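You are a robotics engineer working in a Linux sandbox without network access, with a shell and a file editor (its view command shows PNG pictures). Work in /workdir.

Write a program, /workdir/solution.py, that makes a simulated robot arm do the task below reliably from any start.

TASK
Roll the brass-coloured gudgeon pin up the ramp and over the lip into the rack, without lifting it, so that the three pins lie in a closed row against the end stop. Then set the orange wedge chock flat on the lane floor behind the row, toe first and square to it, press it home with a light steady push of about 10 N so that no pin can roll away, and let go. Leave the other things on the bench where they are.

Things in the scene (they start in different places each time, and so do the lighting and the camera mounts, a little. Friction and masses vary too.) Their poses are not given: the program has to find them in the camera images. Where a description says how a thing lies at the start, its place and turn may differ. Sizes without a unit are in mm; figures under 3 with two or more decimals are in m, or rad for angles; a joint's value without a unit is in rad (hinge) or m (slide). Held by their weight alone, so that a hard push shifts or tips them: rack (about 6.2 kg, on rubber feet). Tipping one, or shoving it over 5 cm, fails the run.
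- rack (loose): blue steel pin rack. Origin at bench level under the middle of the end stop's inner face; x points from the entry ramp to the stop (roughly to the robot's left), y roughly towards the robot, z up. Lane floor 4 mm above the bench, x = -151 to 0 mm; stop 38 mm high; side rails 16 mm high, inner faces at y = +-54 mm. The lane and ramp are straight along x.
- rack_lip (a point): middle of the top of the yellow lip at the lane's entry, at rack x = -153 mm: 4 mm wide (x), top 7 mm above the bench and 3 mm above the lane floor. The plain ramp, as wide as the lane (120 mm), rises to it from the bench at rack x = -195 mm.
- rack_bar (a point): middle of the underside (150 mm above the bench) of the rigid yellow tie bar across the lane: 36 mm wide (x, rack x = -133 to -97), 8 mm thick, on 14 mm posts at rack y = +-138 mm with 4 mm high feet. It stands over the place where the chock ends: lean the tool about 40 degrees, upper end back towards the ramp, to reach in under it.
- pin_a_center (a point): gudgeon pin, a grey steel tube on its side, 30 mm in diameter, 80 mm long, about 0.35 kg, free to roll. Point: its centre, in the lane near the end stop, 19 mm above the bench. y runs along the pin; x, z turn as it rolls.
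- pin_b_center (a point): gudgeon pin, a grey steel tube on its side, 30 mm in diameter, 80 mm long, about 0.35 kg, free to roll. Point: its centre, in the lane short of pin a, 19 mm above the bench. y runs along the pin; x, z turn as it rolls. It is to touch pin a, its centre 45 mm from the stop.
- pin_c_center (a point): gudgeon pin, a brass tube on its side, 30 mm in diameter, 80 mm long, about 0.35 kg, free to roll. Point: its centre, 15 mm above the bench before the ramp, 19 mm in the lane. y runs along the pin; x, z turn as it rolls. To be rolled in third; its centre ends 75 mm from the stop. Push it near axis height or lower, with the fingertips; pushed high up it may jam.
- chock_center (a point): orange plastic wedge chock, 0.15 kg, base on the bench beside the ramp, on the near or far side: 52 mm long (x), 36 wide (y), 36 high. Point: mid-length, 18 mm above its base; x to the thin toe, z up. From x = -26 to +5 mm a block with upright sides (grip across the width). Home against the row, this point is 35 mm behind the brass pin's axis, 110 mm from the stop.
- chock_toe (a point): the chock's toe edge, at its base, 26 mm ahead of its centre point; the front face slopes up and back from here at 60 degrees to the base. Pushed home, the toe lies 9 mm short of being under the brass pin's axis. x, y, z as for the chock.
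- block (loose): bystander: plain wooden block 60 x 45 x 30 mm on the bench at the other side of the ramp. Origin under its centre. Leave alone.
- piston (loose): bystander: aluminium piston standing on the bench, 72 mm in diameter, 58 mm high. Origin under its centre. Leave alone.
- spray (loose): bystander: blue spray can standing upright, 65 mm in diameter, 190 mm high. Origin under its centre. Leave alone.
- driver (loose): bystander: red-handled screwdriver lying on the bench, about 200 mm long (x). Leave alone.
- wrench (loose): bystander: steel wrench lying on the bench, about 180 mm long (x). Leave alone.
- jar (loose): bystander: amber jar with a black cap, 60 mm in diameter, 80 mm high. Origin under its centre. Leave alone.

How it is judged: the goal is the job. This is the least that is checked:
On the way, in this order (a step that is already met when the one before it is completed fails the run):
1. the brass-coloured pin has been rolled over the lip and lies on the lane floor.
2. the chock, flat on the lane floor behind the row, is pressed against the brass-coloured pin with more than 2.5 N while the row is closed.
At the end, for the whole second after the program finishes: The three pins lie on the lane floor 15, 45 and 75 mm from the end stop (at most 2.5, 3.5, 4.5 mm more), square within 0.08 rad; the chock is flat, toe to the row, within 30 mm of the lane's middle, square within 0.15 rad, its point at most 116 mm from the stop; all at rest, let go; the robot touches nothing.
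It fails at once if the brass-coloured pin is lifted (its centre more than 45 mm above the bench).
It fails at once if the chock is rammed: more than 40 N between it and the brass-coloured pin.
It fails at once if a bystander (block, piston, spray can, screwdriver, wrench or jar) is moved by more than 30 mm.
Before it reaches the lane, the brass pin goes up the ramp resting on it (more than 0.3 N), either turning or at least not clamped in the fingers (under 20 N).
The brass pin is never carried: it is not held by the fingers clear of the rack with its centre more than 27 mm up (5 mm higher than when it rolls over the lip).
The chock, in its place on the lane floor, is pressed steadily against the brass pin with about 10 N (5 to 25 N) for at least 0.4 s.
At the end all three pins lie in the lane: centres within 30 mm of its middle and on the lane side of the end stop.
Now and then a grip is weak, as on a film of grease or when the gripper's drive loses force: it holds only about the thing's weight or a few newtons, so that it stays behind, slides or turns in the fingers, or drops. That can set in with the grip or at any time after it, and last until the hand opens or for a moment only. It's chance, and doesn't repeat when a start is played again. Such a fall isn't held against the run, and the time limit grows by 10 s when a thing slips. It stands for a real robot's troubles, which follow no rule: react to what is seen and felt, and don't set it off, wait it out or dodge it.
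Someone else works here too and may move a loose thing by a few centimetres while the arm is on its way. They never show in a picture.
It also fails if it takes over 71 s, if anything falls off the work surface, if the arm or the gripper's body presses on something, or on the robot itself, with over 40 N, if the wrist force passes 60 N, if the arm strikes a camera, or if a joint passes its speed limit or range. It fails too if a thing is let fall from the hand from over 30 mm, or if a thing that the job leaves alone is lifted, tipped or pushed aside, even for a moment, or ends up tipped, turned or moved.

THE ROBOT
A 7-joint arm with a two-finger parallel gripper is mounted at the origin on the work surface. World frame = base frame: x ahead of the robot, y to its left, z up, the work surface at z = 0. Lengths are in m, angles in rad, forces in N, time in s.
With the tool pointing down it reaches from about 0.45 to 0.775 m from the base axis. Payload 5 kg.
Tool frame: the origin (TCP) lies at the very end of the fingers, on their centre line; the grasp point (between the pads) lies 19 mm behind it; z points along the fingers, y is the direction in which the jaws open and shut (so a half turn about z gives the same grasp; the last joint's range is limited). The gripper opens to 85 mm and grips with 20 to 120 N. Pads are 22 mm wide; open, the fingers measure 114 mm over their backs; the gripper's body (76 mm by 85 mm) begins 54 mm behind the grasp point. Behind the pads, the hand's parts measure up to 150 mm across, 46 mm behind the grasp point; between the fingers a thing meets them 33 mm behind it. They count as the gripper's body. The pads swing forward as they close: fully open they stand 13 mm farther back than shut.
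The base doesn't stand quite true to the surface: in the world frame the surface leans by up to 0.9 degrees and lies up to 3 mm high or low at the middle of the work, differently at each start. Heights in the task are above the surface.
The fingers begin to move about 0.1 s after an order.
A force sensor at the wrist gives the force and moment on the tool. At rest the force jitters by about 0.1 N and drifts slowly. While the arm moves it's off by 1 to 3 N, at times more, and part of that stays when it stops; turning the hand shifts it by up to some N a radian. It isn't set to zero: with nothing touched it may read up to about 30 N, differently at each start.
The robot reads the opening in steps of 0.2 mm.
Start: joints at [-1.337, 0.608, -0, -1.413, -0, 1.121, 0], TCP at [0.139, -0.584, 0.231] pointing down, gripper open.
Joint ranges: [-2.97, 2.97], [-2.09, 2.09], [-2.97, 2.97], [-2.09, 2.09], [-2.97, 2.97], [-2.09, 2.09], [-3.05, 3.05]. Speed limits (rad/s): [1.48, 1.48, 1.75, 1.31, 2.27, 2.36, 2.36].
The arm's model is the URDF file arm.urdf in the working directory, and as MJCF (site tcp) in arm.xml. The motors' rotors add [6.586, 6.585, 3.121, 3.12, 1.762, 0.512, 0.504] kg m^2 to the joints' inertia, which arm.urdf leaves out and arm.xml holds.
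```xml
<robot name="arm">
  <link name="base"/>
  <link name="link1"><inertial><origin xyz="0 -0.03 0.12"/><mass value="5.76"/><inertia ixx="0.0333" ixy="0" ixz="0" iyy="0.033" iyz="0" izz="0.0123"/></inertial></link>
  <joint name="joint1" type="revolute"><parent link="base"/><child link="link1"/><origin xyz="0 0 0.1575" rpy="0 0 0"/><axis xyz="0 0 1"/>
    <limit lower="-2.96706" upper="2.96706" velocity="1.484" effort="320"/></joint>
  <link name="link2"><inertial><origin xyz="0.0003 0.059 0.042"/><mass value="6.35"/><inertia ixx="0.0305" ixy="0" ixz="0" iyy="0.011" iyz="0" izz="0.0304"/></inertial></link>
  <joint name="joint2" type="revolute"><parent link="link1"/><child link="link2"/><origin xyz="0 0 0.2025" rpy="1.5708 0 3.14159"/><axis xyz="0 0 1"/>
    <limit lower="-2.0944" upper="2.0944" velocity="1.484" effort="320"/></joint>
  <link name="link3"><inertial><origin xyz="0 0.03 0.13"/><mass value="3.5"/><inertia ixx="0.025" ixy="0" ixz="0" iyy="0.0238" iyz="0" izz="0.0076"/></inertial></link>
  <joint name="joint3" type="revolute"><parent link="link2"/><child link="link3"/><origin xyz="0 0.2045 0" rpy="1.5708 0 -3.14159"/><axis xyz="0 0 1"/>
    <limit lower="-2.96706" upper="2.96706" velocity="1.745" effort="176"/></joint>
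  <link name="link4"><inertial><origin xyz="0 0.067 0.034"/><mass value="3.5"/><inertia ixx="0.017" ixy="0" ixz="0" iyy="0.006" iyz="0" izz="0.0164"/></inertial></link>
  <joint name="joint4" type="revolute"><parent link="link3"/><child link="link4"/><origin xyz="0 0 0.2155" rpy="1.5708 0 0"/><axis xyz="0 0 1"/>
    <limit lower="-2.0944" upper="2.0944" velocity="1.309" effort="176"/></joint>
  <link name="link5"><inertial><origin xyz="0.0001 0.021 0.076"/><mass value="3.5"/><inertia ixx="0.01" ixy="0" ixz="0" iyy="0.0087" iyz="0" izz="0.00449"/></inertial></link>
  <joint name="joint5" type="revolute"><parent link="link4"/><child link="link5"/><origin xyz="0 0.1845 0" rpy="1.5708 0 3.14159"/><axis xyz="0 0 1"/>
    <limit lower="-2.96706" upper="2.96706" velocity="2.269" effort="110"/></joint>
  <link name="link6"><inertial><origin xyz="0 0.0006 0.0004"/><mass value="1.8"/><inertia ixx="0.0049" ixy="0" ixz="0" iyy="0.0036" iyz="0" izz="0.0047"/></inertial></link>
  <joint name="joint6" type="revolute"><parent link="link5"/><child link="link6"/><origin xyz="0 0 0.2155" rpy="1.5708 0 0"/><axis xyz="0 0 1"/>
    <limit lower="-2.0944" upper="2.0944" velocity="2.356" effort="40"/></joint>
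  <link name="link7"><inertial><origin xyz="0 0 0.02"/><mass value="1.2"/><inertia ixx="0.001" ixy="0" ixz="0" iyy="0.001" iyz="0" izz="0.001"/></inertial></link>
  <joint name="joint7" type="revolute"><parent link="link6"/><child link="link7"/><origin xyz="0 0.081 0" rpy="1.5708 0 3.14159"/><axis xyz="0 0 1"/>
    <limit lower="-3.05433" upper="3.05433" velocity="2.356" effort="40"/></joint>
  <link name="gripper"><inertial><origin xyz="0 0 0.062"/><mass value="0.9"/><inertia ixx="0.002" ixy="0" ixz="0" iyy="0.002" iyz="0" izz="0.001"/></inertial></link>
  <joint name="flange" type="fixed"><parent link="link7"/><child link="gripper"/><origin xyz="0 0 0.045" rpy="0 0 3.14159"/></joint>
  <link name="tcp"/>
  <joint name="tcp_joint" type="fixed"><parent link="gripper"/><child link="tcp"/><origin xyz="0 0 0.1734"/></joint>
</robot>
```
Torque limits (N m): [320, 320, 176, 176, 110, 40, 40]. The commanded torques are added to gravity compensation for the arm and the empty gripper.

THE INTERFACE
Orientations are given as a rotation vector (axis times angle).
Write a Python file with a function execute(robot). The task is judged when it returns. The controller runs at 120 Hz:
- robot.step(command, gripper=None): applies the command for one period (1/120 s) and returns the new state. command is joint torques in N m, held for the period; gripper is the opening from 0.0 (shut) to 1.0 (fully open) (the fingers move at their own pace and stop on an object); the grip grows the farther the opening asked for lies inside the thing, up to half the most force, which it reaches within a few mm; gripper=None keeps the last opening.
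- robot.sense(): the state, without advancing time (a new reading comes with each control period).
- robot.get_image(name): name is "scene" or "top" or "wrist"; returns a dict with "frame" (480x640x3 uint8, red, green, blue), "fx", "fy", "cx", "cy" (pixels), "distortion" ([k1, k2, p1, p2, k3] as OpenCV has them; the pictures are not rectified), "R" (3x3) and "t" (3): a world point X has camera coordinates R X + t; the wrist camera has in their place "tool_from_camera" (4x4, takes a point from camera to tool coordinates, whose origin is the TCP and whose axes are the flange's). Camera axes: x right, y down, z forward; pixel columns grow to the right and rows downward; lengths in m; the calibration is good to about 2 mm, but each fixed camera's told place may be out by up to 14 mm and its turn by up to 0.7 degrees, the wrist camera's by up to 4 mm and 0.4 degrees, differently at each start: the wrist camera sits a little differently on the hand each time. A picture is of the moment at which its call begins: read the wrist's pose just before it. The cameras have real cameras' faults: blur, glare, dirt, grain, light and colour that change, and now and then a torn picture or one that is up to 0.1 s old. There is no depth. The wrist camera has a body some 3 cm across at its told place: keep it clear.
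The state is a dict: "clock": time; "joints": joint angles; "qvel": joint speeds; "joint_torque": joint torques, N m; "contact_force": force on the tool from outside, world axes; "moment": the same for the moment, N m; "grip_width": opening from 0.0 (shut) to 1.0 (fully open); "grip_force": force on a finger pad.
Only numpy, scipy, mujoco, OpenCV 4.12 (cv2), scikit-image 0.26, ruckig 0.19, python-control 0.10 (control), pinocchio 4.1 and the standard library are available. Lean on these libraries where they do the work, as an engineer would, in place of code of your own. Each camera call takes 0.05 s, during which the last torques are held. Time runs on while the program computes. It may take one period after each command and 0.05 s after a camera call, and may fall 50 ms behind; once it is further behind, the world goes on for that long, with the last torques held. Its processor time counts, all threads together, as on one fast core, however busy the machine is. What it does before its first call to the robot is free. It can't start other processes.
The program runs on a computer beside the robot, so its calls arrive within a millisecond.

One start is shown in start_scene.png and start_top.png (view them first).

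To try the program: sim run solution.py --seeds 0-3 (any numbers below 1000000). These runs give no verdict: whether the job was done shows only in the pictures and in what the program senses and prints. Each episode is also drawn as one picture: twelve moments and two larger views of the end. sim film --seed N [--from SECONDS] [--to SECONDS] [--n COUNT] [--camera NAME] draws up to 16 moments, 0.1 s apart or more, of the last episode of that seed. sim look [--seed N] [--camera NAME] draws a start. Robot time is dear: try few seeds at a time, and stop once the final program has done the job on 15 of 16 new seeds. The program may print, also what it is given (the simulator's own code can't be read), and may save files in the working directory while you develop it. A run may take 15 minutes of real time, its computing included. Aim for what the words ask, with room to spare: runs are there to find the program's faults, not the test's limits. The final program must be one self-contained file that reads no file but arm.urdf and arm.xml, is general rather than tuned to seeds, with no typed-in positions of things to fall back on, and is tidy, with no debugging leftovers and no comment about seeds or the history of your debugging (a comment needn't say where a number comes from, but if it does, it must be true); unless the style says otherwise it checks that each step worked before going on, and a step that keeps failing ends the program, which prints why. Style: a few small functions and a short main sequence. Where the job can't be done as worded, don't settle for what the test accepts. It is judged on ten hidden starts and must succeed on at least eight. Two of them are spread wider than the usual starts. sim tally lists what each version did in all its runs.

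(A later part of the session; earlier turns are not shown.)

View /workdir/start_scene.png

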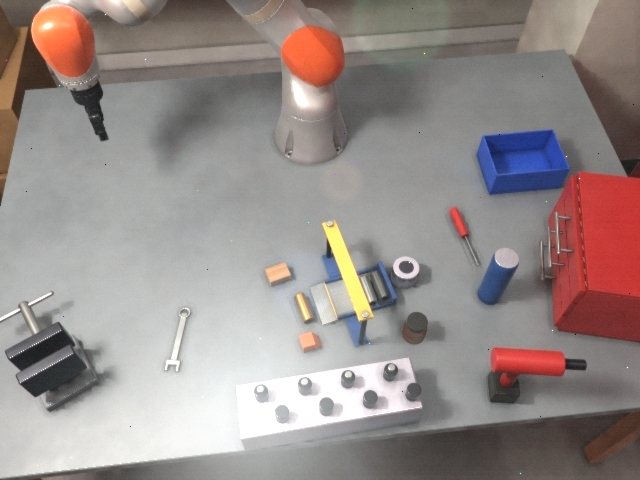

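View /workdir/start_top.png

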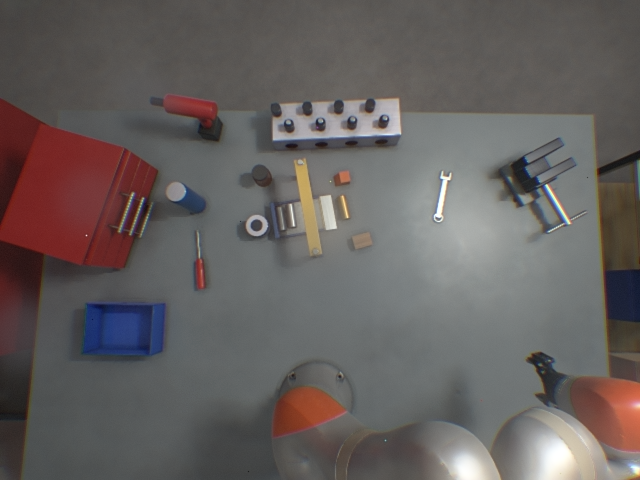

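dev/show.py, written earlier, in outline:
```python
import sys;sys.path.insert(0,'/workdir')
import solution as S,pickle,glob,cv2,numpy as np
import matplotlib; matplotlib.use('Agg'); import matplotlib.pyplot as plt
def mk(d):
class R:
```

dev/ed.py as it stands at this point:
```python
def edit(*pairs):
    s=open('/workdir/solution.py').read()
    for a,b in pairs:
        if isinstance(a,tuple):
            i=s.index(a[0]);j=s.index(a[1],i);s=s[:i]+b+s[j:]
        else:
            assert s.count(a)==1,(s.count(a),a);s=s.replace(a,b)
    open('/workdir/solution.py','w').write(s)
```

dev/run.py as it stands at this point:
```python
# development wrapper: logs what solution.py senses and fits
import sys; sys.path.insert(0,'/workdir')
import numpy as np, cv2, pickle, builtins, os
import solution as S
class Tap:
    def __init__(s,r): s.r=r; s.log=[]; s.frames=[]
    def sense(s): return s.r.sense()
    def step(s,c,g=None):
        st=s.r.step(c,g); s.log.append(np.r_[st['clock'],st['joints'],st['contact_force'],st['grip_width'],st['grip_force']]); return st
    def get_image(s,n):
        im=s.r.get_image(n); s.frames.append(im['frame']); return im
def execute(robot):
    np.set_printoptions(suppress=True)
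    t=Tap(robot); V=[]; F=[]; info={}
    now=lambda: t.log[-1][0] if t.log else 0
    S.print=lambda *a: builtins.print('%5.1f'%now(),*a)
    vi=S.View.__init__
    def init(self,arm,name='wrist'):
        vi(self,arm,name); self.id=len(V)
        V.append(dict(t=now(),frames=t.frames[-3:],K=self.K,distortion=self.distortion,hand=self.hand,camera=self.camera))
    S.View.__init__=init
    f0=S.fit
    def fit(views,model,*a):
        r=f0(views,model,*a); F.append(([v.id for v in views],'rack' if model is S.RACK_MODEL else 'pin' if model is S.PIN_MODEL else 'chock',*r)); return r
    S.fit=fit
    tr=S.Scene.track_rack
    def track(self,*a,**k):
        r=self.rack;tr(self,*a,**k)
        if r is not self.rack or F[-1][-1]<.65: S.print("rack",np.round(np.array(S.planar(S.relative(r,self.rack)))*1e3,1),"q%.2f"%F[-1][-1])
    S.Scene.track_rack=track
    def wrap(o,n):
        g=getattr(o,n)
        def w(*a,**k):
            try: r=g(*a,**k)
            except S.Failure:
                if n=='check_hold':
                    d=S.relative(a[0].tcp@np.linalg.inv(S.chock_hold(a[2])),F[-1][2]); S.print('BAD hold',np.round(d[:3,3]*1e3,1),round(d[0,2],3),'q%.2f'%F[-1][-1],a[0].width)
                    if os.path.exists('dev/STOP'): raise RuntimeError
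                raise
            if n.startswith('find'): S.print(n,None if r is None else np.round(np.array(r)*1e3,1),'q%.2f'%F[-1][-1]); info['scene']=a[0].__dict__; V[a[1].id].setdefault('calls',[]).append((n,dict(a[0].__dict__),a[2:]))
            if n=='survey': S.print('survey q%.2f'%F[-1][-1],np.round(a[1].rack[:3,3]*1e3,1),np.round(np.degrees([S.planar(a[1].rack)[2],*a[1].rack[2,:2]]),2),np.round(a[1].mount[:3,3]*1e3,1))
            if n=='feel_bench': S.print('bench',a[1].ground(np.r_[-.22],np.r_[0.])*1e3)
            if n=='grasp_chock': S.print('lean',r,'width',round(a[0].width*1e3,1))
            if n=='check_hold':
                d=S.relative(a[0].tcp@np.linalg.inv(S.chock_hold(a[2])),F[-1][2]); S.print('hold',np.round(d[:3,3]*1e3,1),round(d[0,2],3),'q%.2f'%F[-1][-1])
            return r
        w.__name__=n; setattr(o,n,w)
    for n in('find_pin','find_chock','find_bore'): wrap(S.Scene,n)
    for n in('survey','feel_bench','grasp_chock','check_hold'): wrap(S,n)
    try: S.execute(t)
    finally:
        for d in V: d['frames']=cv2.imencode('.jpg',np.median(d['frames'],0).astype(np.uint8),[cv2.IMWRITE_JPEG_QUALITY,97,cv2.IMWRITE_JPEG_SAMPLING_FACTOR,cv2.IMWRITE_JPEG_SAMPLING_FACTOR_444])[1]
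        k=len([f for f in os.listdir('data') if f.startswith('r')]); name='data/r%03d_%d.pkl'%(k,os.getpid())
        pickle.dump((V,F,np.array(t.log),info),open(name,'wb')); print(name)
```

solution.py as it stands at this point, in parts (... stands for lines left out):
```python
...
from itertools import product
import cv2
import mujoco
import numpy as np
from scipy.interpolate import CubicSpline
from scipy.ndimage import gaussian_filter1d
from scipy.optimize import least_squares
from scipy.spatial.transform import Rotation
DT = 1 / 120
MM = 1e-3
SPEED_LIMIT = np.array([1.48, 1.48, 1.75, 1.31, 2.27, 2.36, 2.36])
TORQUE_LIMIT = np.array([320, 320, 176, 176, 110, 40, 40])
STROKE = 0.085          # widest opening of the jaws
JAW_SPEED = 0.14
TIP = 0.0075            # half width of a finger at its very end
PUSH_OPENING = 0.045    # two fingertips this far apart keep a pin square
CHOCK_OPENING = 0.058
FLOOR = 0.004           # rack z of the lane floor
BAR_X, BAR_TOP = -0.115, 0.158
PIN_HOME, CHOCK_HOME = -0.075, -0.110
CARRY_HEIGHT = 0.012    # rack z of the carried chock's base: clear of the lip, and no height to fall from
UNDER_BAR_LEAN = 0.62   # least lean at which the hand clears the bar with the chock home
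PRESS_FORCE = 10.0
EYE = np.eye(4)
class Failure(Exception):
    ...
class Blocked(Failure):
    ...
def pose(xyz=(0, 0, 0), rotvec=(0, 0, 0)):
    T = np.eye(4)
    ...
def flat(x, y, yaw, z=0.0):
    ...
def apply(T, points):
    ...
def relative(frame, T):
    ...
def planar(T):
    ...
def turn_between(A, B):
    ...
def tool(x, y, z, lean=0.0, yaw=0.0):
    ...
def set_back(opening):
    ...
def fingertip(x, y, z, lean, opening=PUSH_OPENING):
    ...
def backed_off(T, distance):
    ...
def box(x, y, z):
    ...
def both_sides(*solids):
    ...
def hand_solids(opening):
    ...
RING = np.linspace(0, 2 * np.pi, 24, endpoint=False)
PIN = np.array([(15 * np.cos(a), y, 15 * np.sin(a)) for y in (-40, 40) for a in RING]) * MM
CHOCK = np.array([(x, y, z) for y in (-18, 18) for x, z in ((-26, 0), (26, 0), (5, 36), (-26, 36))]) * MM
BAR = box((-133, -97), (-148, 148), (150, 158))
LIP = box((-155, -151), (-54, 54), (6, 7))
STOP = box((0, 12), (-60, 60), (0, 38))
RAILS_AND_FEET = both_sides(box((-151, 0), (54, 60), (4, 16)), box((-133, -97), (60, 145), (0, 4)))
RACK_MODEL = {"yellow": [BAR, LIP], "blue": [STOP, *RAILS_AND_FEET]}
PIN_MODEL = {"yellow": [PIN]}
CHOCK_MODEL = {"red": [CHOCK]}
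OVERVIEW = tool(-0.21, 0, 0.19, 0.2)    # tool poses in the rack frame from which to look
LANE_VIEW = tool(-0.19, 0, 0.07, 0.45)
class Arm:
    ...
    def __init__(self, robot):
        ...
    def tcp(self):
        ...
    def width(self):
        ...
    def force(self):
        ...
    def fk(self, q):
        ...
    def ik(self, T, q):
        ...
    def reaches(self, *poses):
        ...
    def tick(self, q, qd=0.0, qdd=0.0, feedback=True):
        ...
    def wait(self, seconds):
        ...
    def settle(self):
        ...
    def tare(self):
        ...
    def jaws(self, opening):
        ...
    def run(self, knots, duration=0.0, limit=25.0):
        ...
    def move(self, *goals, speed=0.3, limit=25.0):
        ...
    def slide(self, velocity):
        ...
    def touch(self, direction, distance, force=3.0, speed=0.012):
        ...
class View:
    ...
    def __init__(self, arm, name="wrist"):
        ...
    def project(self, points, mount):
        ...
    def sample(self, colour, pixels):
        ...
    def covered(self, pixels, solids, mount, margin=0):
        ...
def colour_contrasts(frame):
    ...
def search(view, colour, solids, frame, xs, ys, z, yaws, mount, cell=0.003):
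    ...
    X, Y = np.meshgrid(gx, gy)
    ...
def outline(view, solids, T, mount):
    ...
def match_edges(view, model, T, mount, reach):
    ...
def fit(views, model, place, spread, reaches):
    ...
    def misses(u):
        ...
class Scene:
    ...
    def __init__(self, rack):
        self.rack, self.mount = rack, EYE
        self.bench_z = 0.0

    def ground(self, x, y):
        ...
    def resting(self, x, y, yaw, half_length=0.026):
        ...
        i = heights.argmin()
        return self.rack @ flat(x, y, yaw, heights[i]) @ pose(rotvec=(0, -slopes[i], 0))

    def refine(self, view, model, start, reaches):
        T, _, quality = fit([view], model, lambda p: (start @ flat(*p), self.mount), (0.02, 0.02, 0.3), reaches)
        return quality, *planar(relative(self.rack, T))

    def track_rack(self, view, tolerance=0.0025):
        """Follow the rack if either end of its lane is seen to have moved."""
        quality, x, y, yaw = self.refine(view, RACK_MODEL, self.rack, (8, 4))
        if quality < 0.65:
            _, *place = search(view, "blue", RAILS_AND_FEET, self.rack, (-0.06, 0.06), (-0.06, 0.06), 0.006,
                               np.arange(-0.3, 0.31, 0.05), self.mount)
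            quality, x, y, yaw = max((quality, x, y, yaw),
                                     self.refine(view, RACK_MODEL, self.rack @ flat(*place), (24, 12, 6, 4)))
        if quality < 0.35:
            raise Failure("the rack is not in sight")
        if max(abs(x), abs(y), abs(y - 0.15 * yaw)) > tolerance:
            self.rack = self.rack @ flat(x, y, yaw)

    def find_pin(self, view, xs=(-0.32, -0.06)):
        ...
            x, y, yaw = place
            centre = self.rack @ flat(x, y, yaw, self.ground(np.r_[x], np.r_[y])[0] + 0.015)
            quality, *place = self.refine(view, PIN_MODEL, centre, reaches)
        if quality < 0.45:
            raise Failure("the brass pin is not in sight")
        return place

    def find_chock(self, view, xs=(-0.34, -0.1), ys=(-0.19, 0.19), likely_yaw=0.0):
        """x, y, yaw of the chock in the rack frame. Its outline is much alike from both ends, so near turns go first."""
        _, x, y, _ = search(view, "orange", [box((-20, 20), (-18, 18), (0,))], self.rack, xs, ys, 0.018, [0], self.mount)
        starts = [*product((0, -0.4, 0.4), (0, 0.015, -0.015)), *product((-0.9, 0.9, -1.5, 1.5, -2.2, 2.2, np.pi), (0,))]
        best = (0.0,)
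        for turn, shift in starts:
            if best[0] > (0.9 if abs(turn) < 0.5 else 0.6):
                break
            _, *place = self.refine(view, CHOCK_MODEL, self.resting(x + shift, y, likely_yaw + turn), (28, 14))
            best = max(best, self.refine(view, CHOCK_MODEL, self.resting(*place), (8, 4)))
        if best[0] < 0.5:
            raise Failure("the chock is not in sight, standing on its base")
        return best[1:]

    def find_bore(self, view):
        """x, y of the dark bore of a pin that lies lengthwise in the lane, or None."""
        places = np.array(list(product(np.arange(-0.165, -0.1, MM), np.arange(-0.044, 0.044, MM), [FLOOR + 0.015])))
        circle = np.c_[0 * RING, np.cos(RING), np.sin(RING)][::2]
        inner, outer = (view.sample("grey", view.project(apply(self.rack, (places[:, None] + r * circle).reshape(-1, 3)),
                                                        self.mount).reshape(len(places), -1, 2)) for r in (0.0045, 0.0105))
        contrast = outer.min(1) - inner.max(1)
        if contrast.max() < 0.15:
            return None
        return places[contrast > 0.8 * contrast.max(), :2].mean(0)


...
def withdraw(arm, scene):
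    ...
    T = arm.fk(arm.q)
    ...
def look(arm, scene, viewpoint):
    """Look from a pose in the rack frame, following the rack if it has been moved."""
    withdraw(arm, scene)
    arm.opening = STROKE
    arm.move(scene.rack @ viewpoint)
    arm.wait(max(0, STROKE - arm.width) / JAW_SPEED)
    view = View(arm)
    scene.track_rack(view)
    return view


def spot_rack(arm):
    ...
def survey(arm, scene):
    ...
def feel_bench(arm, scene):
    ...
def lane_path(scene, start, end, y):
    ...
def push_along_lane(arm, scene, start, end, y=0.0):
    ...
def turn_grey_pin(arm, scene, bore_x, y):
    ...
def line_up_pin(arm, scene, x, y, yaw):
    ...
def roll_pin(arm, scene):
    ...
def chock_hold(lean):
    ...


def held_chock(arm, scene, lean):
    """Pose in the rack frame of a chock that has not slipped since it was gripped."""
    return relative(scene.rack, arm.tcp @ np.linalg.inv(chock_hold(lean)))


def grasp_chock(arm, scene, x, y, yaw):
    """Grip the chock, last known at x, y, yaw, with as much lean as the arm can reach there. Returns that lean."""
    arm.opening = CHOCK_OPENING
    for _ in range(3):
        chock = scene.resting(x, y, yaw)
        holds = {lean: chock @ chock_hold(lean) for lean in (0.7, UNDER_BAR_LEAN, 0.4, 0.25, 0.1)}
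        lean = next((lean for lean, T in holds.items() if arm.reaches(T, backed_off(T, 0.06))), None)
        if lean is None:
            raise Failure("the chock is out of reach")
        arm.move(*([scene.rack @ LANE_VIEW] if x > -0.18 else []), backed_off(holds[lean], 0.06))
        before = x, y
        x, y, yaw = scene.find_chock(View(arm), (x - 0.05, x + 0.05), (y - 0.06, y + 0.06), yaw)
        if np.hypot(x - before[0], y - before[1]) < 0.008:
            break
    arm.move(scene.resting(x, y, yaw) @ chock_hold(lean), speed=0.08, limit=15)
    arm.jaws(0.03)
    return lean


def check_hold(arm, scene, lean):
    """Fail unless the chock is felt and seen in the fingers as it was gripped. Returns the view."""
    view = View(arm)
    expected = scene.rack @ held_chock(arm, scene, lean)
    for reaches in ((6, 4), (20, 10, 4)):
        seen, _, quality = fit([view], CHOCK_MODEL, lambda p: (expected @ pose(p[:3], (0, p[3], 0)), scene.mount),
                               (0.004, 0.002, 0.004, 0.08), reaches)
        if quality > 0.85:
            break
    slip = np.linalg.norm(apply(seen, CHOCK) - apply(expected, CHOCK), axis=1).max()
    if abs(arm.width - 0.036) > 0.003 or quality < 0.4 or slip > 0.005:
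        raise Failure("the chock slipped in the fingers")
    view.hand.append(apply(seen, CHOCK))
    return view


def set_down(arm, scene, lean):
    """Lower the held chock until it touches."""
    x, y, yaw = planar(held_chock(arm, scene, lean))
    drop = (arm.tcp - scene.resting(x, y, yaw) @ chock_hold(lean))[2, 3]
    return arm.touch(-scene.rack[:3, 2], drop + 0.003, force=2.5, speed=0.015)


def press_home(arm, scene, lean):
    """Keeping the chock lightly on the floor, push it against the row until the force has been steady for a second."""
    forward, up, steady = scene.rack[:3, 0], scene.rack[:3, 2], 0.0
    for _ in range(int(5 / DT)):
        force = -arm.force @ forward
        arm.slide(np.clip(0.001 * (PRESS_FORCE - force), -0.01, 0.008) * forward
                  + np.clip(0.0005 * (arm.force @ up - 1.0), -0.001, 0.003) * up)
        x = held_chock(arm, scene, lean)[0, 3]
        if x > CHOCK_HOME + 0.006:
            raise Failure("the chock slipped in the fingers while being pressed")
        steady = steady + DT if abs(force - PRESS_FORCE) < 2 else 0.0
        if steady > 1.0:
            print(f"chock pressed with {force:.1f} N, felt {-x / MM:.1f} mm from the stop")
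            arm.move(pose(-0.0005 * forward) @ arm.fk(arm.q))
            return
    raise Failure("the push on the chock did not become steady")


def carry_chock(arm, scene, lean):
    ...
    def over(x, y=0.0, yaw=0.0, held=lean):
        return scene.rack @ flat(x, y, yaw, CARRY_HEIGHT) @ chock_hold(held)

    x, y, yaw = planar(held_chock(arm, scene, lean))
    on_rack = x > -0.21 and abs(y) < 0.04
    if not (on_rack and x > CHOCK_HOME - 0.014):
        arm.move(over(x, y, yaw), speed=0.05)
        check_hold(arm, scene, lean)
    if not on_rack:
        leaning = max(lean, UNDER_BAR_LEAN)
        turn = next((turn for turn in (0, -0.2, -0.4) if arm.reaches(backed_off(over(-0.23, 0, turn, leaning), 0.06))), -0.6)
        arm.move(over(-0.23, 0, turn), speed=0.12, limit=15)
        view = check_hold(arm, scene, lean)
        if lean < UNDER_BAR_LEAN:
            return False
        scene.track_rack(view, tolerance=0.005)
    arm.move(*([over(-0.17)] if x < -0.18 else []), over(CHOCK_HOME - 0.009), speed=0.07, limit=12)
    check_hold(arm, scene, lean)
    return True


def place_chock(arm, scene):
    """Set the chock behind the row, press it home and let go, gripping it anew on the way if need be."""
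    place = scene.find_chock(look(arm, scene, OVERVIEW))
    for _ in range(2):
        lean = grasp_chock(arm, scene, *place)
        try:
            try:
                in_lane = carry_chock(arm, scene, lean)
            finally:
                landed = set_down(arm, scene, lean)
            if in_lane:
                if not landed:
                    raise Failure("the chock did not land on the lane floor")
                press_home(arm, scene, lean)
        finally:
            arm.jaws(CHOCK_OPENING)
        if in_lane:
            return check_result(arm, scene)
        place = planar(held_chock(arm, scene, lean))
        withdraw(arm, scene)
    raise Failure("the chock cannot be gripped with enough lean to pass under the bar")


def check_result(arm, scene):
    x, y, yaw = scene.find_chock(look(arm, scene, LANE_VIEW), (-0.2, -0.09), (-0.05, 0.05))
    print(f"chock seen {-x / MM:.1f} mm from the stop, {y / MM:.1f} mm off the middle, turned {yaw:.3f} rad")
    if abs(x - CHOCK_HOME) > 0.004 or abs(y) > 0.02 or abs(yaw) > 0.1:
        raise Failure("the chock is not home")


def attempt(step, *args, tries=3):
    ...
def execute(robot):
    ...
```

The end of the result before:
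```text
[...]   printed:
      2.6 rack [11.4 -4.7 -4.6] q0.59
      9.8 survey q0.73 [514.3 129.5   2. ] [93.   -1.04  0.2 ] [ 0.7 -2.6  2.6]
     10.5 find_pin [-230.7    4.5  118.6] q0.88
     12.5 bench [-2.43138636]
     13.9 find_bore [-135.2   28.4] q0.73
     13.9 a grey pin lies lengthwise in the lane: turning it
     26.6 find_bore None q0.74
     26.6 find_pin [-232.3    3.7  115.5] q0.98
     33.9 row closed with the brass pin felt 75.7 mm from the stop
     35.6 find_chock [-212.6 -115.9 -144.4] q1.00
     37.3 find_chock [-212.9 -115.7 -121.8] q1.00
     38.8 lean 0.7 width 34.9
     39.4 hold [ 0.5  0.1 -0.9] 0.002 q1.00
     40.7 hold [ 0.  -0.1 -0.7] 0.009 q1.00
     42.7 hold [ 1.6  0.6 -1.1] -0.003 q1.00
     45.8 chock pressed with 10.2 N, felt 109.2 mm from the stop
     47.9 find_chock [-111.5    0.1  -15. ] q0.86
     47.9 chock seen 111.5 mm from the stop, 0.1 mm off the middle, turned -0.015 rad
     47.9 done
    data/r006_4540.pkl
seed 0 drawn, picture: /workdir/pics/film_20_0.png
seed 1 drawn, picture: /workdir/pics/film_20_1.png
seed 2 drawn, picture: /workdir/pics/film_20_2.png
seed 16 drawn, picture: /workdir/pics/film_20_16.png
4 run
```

```bash
cd /workdir; python dev/show.py r007 6; python - <<'E'
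import sys;sys.path.insert(0,'dev')
from show import *
ims=[]
for r,idx in(('r007',[10,11,12,13,16]),('r005',[5,-4,-1]),('r004',[-3])):
    V=pickle.load(open(glob.glob(f'data/{r}*')[0],'rb'))[0]
    for i in idx:
        v=mk(V[i]);ims.append(np.hstack([v.frame[...,::-1],np.repeat(np.clip(128+500*v.colours['red'],0,255).astype(np.uint8)[...,None],3,2)]))
ims=[cv2.resize(i,None,fx=.5,fy=.5,interpolation=cv2.INTER_AREA) for i in ims]
cv2.imwrite('m2.png',np.vstack([np.hstack(ims[i:i+3]) for i in (0,3,6)]))
E
```

View /workdir/m.png

View /workdir/m2.png

View /workdir/pl.png

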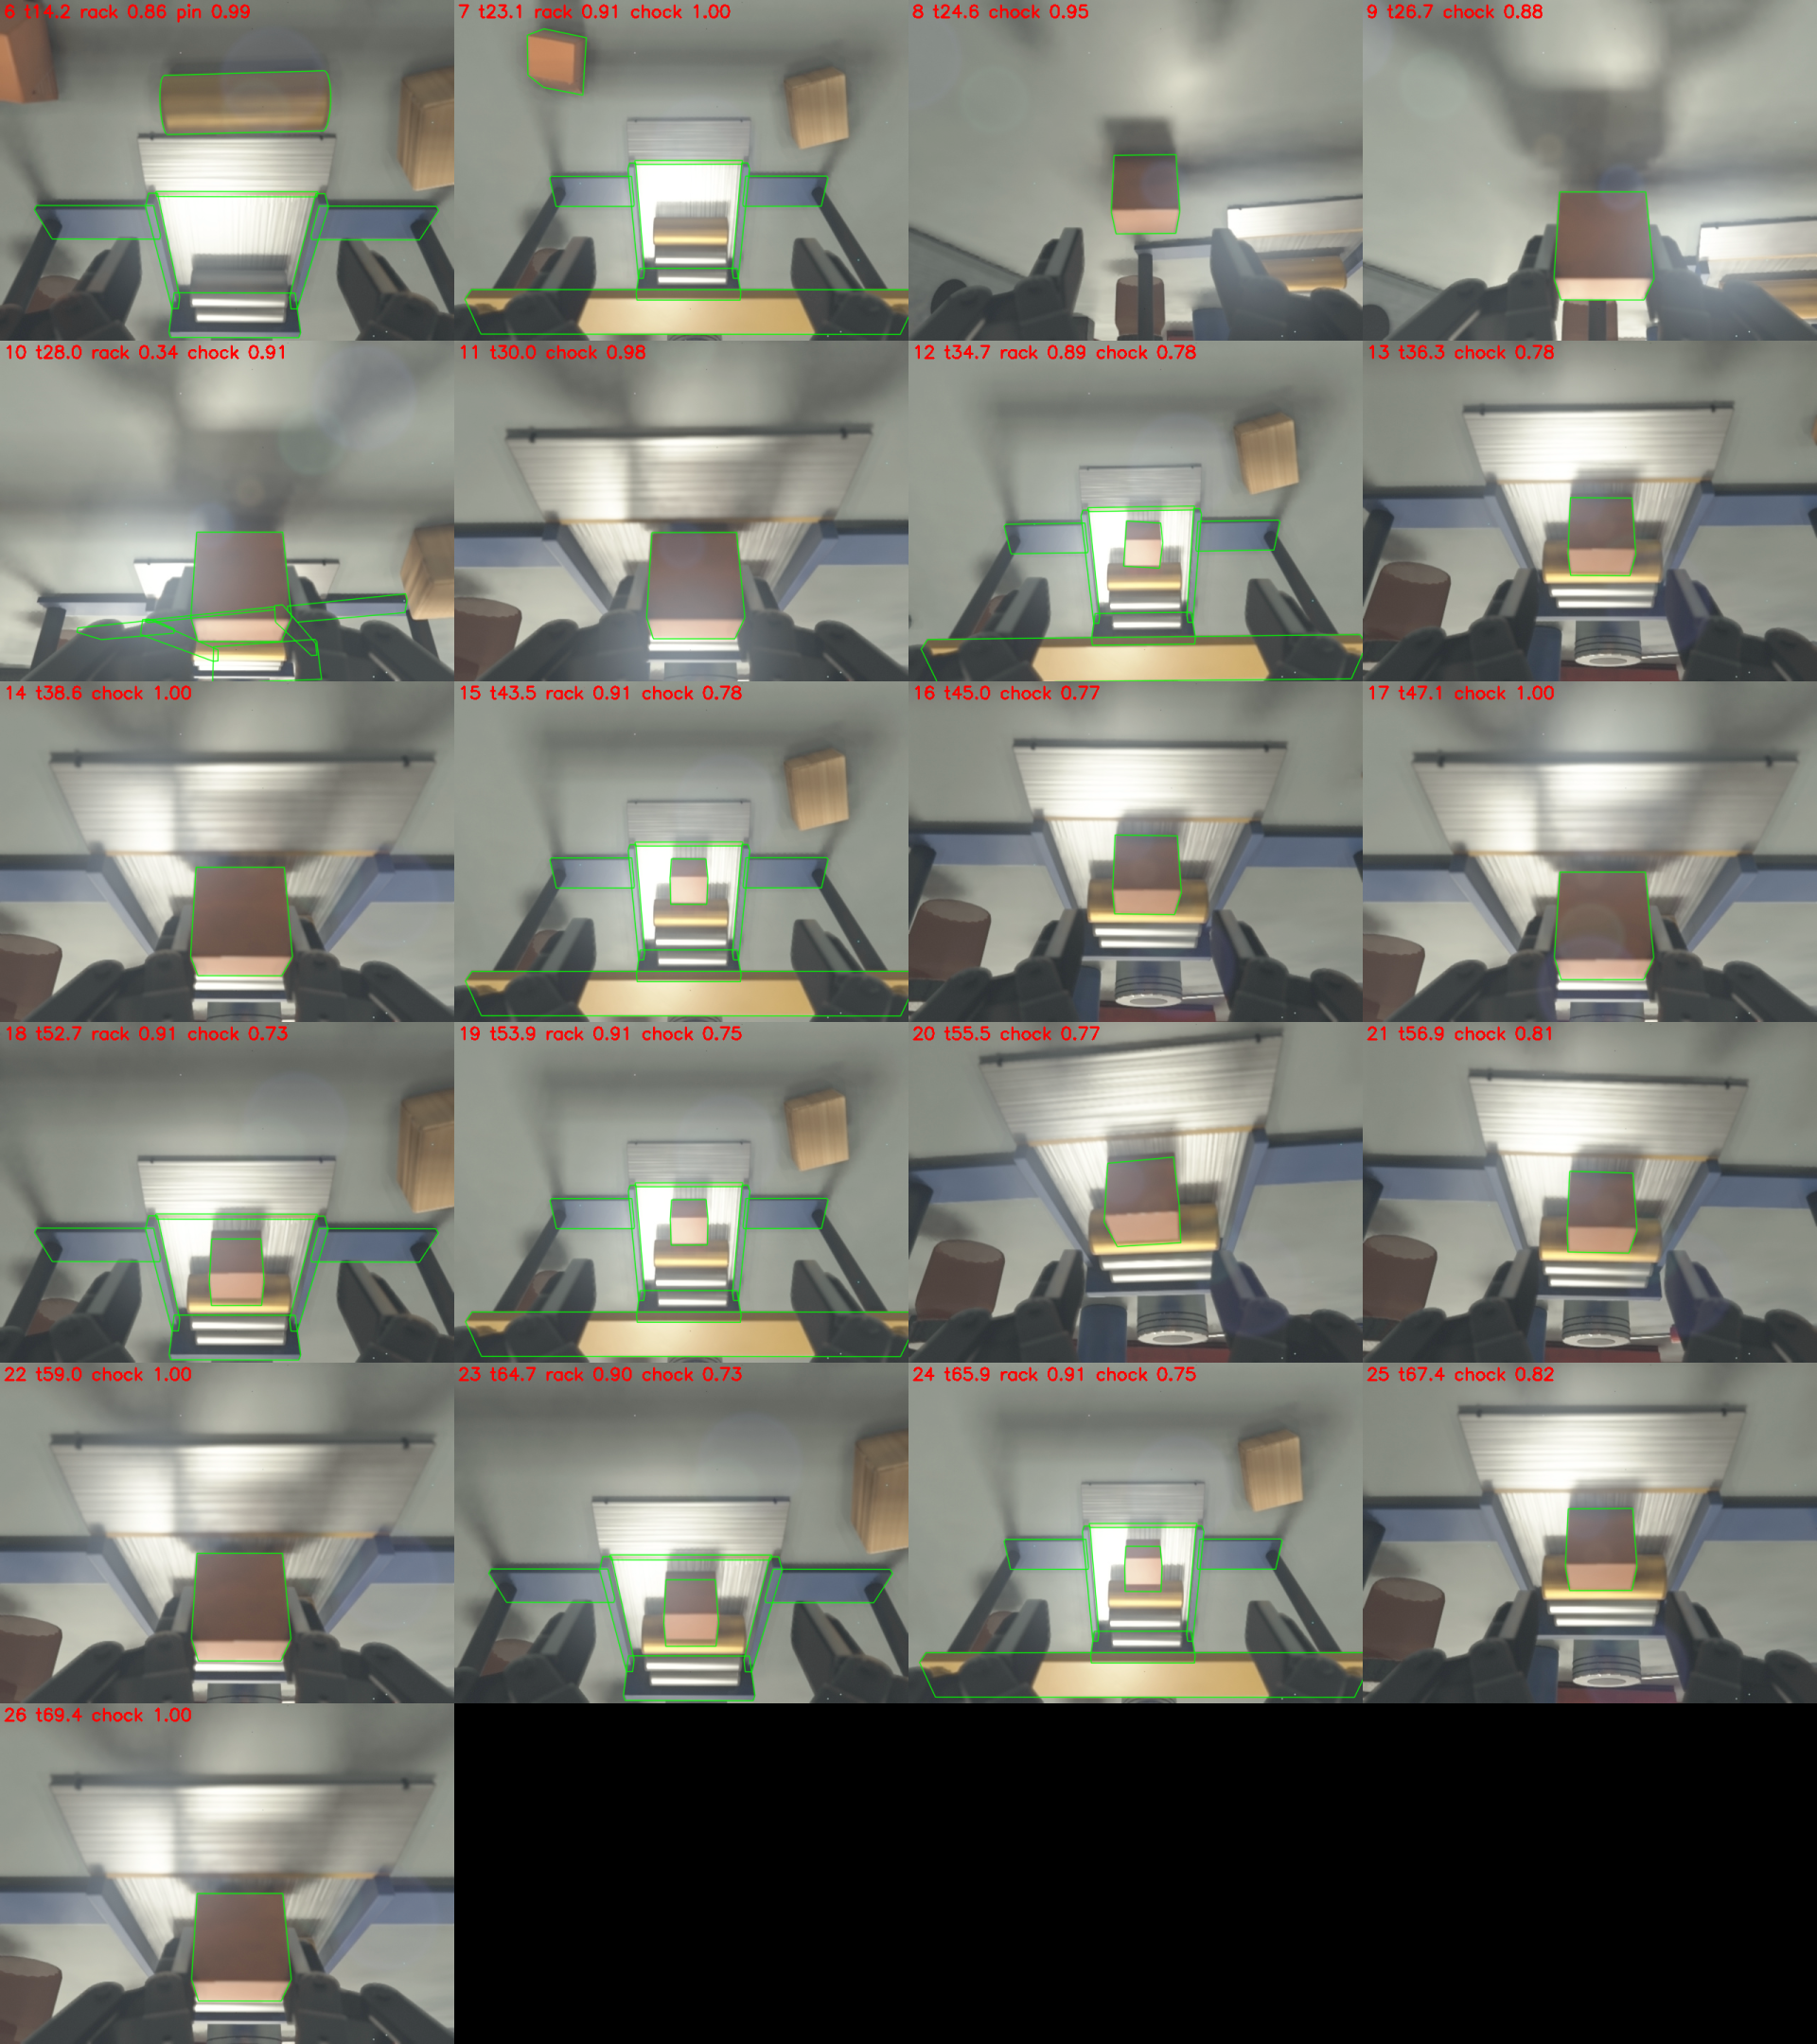

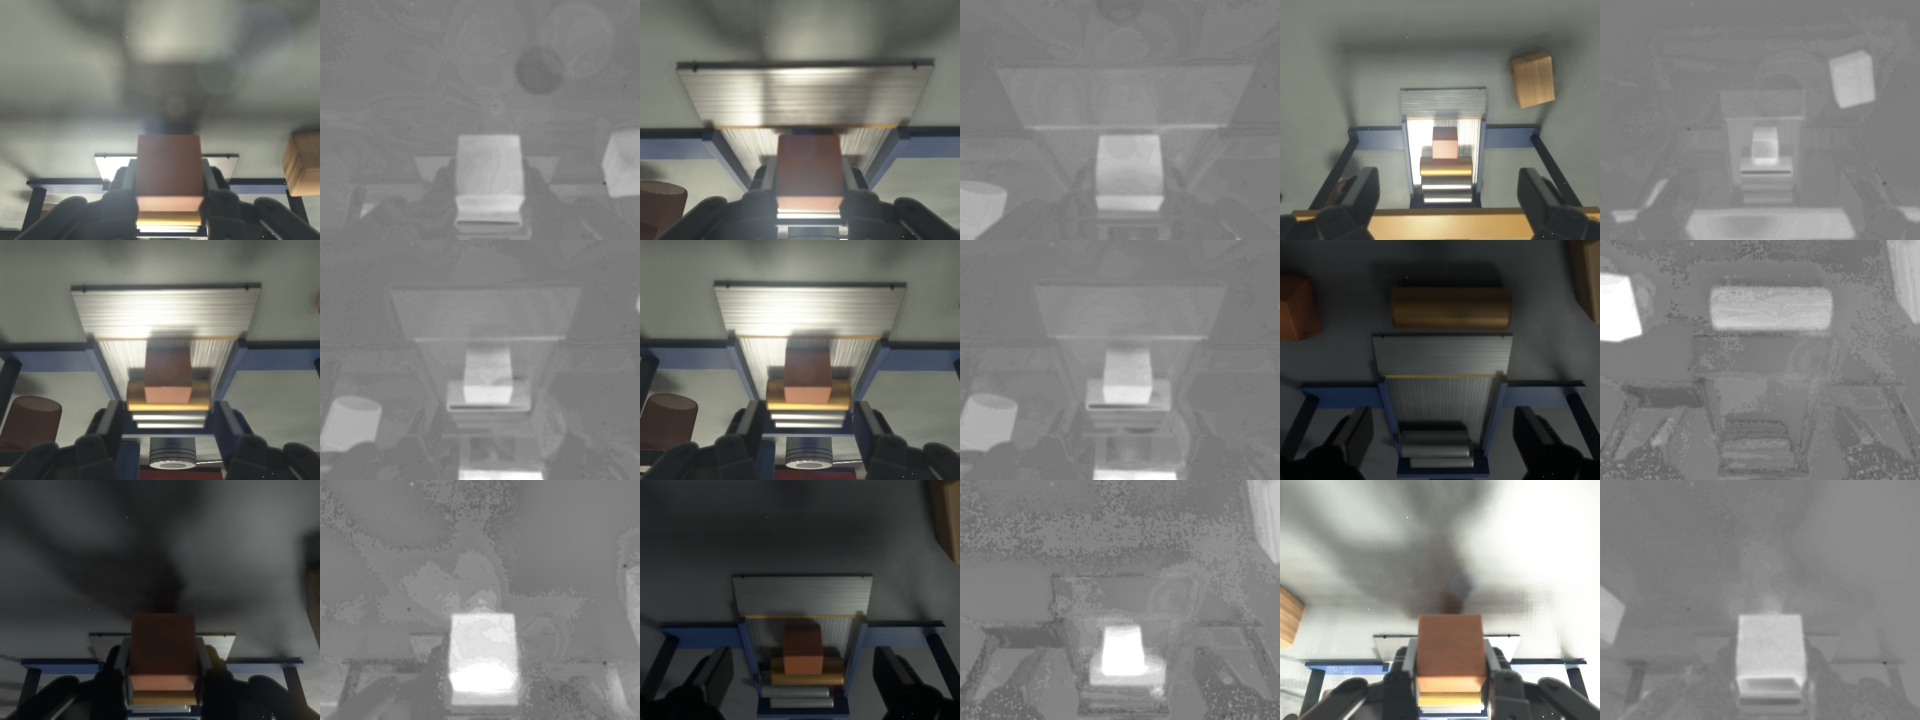

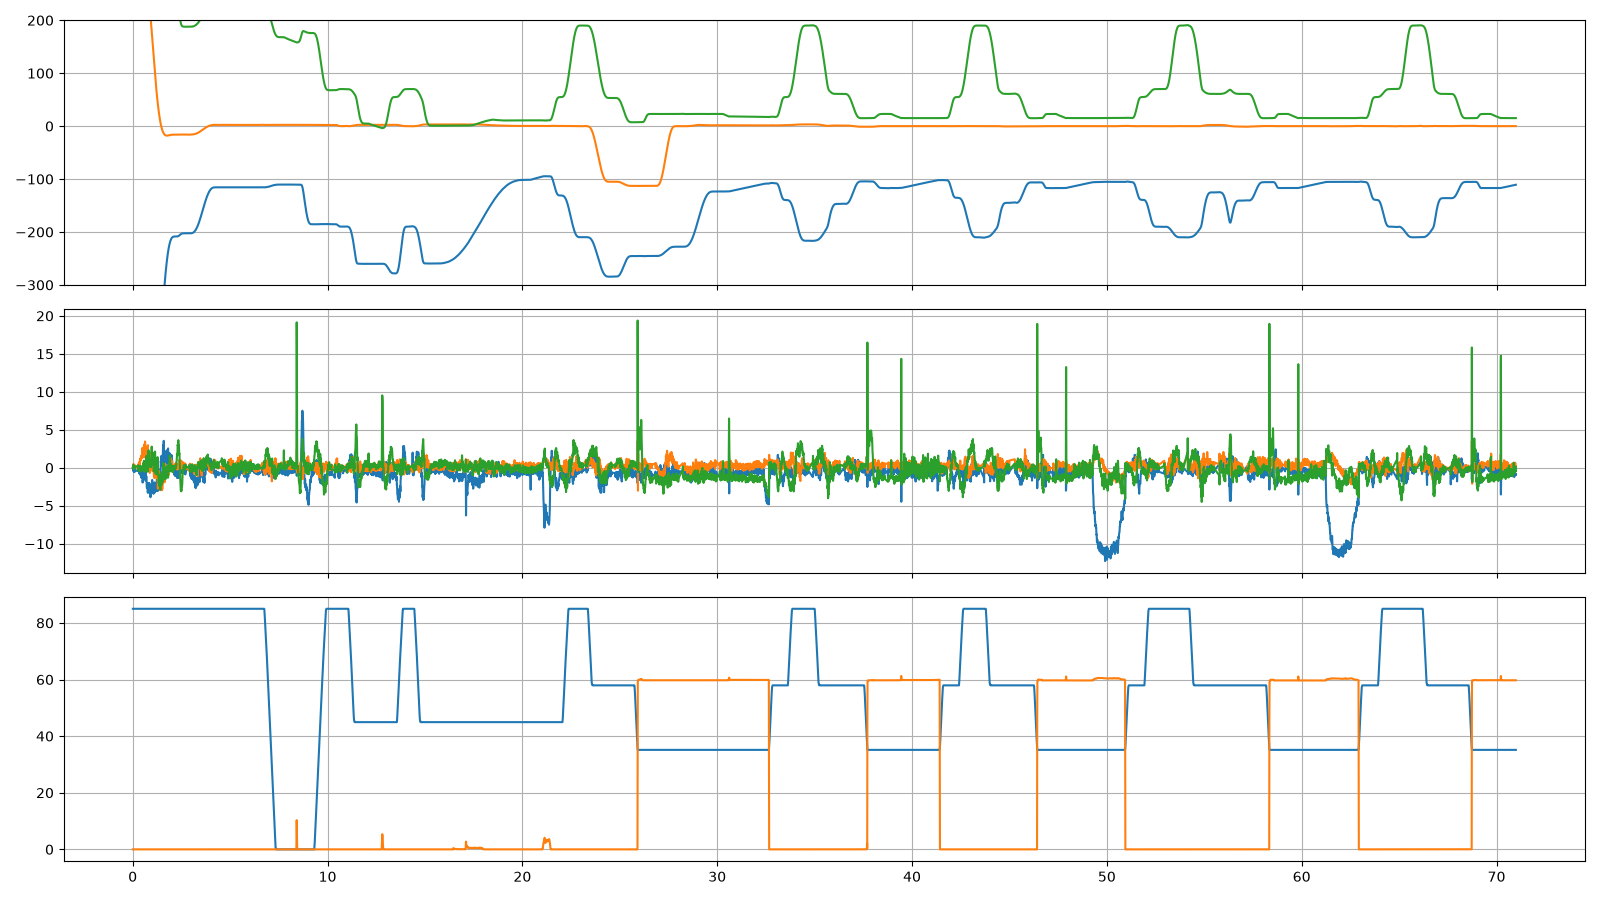

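```bash
cd /workdir; python - <<'E'
import sys;sys.path.insert(0,'dev')
from ed import edit
edit(
(("    def track_rack","        quality, x, y, yaw = self.refine"),'''    def track_rack(self, view, tolerance=0.0025, trust=0.35):
        """Follow the rack if either end of its lane is seen to have moved. False if it is not seen well enough."""
'''),
('''        if quality < 0.35:
            raise Failure("the rack is not in sight")
        if max(abs(x), abs(y), abs(y - 0.15 * yaw)) > tolerance:
            self.rack = self.rack @ flat(x, y, yaw)
''','''        if quality > trust and max(abs(x), abs(y), abs(y - 0.15 * yaw)) > tolerance:
            self.rack = self.rack @ flat(x, y, yaw)
        return quality > trust
'''),
("    scene.track_rack(view)\n",'''    if not scene.track_rack(view):
        raise Failure("the rack is not in sight")
'''),
(("    def find_chock","    def find_bore"),'''    def find_chock(self, view, radius=0.06):
        """x, y, yaw of the chock in the rack frame, searched for around the place where it was last known."""
        x, y, yaw = self.chock or (-0.22, 0.0, 0.0)
        best = (0.0,)
        if self.chock:
            quality, *place = self.refine(view, CHOCK_MODEL, self.resting(*self.chock), (8, 4))
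            best = (quality + 0.1, *place)    # it has most likely stayed put
        _, x, y, _ = search(view, "orange", [box((-20, 20), (-18, 18), (0,))], self.rack,
                            (x - radius, min(x + radius, -0.1)), (y - radius, y + radius), 0.018, [0], self.mount)
        # The outline is much alike from both ends, so large turns are tried only if no small one fits.
        for turn, shift in [*product((0, -0.4, 0.4), (0, 0.015, -0.015)), *product((-0.9, 0.9, -1.5, 1.5, np.pi), (0,))]:
            if best[0] > (0.9 if abs(turn) < 0.5 else 0.6):
                break
            _, *place = self.refine(view, CHOCK_MODEL, self.resting(x + shift, y, yaw + turn), (28, 14))
            found = self.refine(view, CHOCK_MODEL, self.resting(*place), (8, 4))
            if found[1] < CHOCK_HOME + 0.005:
                best = max(best, found)
        if best[0] < 0.55:
            raise Failure("the chock is not in sight, standing on its base")
        self.chock = best[1:]
        return self.chock

'''),
("        self.bench_z = 0.0\n","        self.bench_z = 0.0\n        self.chock = None\n"),
(("def grasp_chock","def check_hold"),'''def grasp_chock(arm, scene):
    """Grip the chock with as much lean as the arm can reach there. Returns that lean."""
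    arm.opening = CHOCK_OPENING
    for _ in range(3):
        x, y, yaw = scene.chock
        holds = {lean: scene.resting(x, y, yaw) @ chock_hold(lean) for lean in (0.7, UNDER_BAR_LEAN, 0.4, 0.25, 0.1)}
        lean = next((lean for lean, T in holds.items() if arm.reaches(T, backed_off(T, 0.06))), None)
        if lean is None:
            raise Failure("the chock is out of reach")
        if x > -0.18:
            arm.move(scene.rack @ LANE_VIEW)
        arm.move(backed_off(holds[lean], 0.06))
        if np.hypot(*np.subtract(scene.find_chock(View(arm))[:2], (x, y))) < 0.008:
            break
    arm.move(scene.resting(*scene.chock) @ chock_hold(lean), speed=0.08, limit=15)
    arm.jaws(0.03)
    return lean


'''),
("def check_hold(arm, scene, lean):","def check_hold(arm, scene, lean, tolerance=0.008):"),
("or slip > 0.005:","or slip > tolerance:"),
(("def set_down","def press_home"),'''def set_down(arm, scene, lean):
    """Lower the held chock until it touches. True if it does so at the height where it should lie flat."""
    def height():
        return (arm.tcp - scene.resting(*scene.chock) @ chock_hold(lean))[2, 3]

    scene.chock = planar(held_chock(arm, scene, lean))
    return arm.touch(-scene.rack[:3, 2], height() + 0.003, force=2.5) and height() < 0.0025


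'''),
("CHOCK_HOME + 0.006:","CHOCK_HOME + 0.009:    # any farther and the fingers themselves would reach the pin"),
("""        steady = steady + DT""","""        scene.chock = (min(x, CHOCK_HOME), 0.0, 0.0)
        steady = steady + DT"""),
(("        view = check_hold(arm, scene, lean)\n        if lean <","def check_result"),'''        check_hold(arm, scene, lean)
        if lean < UNDER_BAR_LEAN:
            return False
    if x < -0.18 or not on_rack:
        arm.move(over(-0.175), speed=0.09, limit=12)
        scene.track_rack(check_hold(arm, scene, lean), tolerance=0.005, trust=0.65)
    arm.move(over(CHOCK_HOME - 0.008), speed=0.05, limit=12)
    check_hold(arm, scene, lean, tolerance=0.006)
    return True


def place_chock(arm, scene):
    """Set the chock behind the row, press it home and let go, gripping it anew on the way if need be."""
    scene.find_chock(look(arm, scene, OVERVIEW), radius=0.18)
    for _ in range(2):
        lean = grasp_chock(arm, scene)
        try:
            try:
                in_lane = carry_chock(arm, scene, lean)
            finally:
                landed = set_down(arm, scene, lean)
            if in_lane:
                if not landed:
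                    raise Failure("the chock did not land flat on the lane floor")
                press_home(arm, scene, lean)
        finally:
            arm.jaws(CHOCK_OPENING)
        if in_lane:
            return check_result(arm, scene)
        withdraw(arm, scene)
    raise Failure("the chock cannot be gripped with enough lean to pass under the bar")


'''),
("scene.find_chock(look(arm, scene, LANE_VIEW), (-0.2, -0.09), (-0.05, 0.05))","scene.find_chock(look(arm, scene, LANE_VIEW))"),
("if abs(x - CHOCK_HOME) > 0.004 or","if x < CHOCK_HOME - 0.004 or"),
)
s=open('dev/run.py').read()
s=s.replace("r=self.rack;tr(self,*a,**k)","r=self.rack;ok=tr(self,*a,**k)").replace("%F[-1][-1])\n    S.Scene","%F[-1][-1])\n        return ok\n    S.Scene")
s=s.replace("'check_hold'): wrap","'check_hold','set_down'): wrap").replace("            return r\n","            if n=='set_down': S.print('landed',r,round((a[0].tcp-a[1].resting(*a[1].chock)@S.chock_hold(a[2]))[2,3]*1e3,1))\n            return r\n")
s=s.replace("'q%.2f'%F[-1][-1]); info","'q%.2f'%max([f[-1] for f in F if f[0]==[a[1].id] and f[1]==n[5:]]+[0])); info")
open('dev/run.py','w').write(s)
E
sim run dev/run.py --seeds 2,46,72,123
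```

```text
seed 2: ran (37.9 s, 0.31 s of it while the program computed)
  peaks (forces smoothed over 0.04 s; joint_speed as a share of its limit): {'wrist_N': 11.36, 'joint_speed': 0.79}
  printed:
      2.7 rack [ -2.5  12.5 -27.4] q0.59
     10.2 survey q0.87 [535.5 162.9   1.5] [85.47 -0.18 -0.07] [-0.1 -3.4  0.2]
     10.8 find_pin [-228.2    2.5   30. ] q0.89
     12.8 bench [-3.4284604]
     14.2 find_bore None q0.00
     14.2 find_pin [-227.6    3.3   30. ] q0.99
     21.3 row closed with the brass pin felt 75.7 mm from the stop
     23.1 find_chock [-248.8 -112.3 -204.8] q1.00
     24.6 find_chock [-247.8 -112.5 -188.3] q0.93
     26.1 lean 0.7 width 35.1
     26.7 hold [ 1.1  0.3 -0.2] -0.046 q0.85
     28.0 hold [1.2 0.2 0. ] -0.066 q0.89
     29.0 hold [-0.9 -0.3  0.3] -0.027 q0.73
     30.6 hold [ 2.6  0.5 -0.4] -0.064 q1.00
     31.6 landed True 0.2
     33.8 chock pressed with 9.7 N, felt 108.7 mm from the stop
     36.0 find_chock [-109.1   -0.2  -19.7] q0.85
     36.0 chock seen 109.1 mm from the stop, -0.2 mm off the middle, turned -0.020 rad
     36.0 done
    data/r008_18010.pkl
seed 46: ran (38.28 s, 0.37 s of it while the program computed)
  peaks (forces smoothed over 0.04 s; joint_speed as a share of its limit): {'wrist_N': 12.41, 'joint_speed': 0.79}
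  printed:
      2.3 rack [  0.8  -4.4 -15.5] q0.57
      9.6 survey q0.79 [589.5 -50.1   0.1] [100.96  -1.37  -0.14] [-0.2  0.9  1.5]
     10.3 find_pin [-220.8   -8.3   62.4] q0.89
     12.2 bench [-2.77367344]
     13.7 find_bore None q0.00
     13.7 find_pin [-222.3   -8.9   63. ] q0.99
     20.6 row closed with the brass pin felt 75.6 mm from the stop
     22.2 find_chock [-266.5  104.3 -108.2] q1.00
     24.7 find_chock [-265.   104.1 -110.4] q1.00
     26.2 lean 0.7 width 35.1
     26.8 hold [-0.7  0.2  0. ] -0.01 q0.98
     28.1 hold [-0.7  0.6 -0.4] 0.019 q0.98
     29.1 hold [ 1.2  0.3 -1.3] 0.012 q1.00
     30.6 hold [0.2 0.5 0.3] -0.022 q0.98
     31.6 landed True 0.1
     34.3 chock pressed with 9.8 N, felt 108.9 mm from the stop
     36.4 find_chock [-110.9   -0.3  -23. ] q0.88
     36.4 chock seen 110.9 mm from the stop, -0.3 mm off the middle, turned -0.023 rad
     36.4 done
    data/r010_18009.pkl
seed 72: ran (37.44 s, 0.27 s of it while the program computed)
  peaks (forces smoothed over 0.04 s; joint_speed as a share of its limit): {'wrist_N': 11.1, 'joint_speed': 0.79}
  printed:
      2.4 rack [ -0.3  12.2 -11.3] q0.60
      9.8 survey q0.79 [575.2  45.3  -0.8] [86.48 -1.06  0.05] [-0.4 -0.5  4.1]
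     10.5 find_pin [-223.6   -1.1   12.7] q0.96
     12.4 bench [-2.92450335]
     13.8 find_bore None q0.00
     13.8 find_pin [-223.9   -1.    16.4] q0.96
     20.8 row closed with the brass pin felt 75.4 mm from the stop
     22.5 find_chock [-211.9 -119.6 -198.7] q1.00
     24.4 find_chock [-212.5 -119.5 -196.3] q1.00
     25.9 lean 0.7 width 34.9
     26.5 hold [ 2.3 -0.1 -1.3] -0.001 q0.90
     27.9 hold [ 1.4  0.3 -0.8] -0.019 q1.00
     28.9 hold [ 3.   0.3 -1.5] -0.013 q1.00
     30.5 hold [ 1.9  0.4 -1.4] -0.042 q0.96
     31.4 landed True 0.8
     33.5 chock pressed with 9.8 N, felt 109.7 mm from the stop
     35.7 find_chock [-109.3    0.8   10.3] q1.00
     35.7 chock seen 109.3 mm from the stop, 0.8 mm off the middle, turned 0.010 rad
     35.7 done
    data/r009_18015.pkl
seed 123: ran (44.89 s, 0.46 s of it while the program computed)
  peaks (forces smoothed over 0.04 s; joint_speed as a share of its limit): {'wrist_N': 12.23, 'joint_speed': 0.79}
  printed:
      2.1 rack [-8.  11.7 17.2] q0.53
      9.3 survey q0.79 [503.6 -91.2   2.2] [88.59 -0.42  0.29] [ 0.3 -2.5  2.2]
      9.9 find_pin [-221.2   -5.5   27.5] q0.99
     11.9 bench [-3.26074143]
     13.2 find_bore None q0.00
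     13.2 find_pin [-221.6   -5.5   27.3] q1.00
     20.1 row closed with the brass pin felt 75.5 mm from the stop
     21.8 find_chock [-255.5 -118.5  -10.5] q0.89
     24.7 find_chock [-257.3 -118.4    9.7] q1.00
     26.2 lean 0.4 width 34.9
     26.8 hold [ 1.5  0.4 -1.2] -0.051 q1.00
     28.6 hold [ 2.4 -0.2 -0.9] -0.084 q1.00
     30.1 landed True 1.2
     32.1 find_chock [-229.    -0.1   -3.7] q1.00
     33.6 lean 0.7 width 35.1
     34.1 hold [1.  0.  0.1] -0.039 q1.00
     34.7 hold [ 1.1 -0.  -0.2] -0.04 q1.00
     35.8 hold [ 2.4  0.1 -1.1] -0.028 q1.00
     37.3 hold [-0.1  0.2 -0.3] 0.005 q1.00
     38.3 landed True 0.2
     41.0 chock pressed with 10.2 N, felt 109.4 mm from the stop
     43.0 find_chock [-109.7    0.3    1.1] q0.94
     43.0 chock seen 109.7 mm from the stop, 0.3 mm off the middle, turned 0.001 rad
     43.0 done
    data/r011_18011.pkl
seed 2 drawn, picture: /workdir/pics/film_24_2.png
seed 46 drawn, picture: /workdir/pics/film_24_46.png
seed 72 drawn, picture: /workdir/pics/film_24_72.png
seed 123 drawn, picture: /workdir/pics/film_24_123.png
4 run
```

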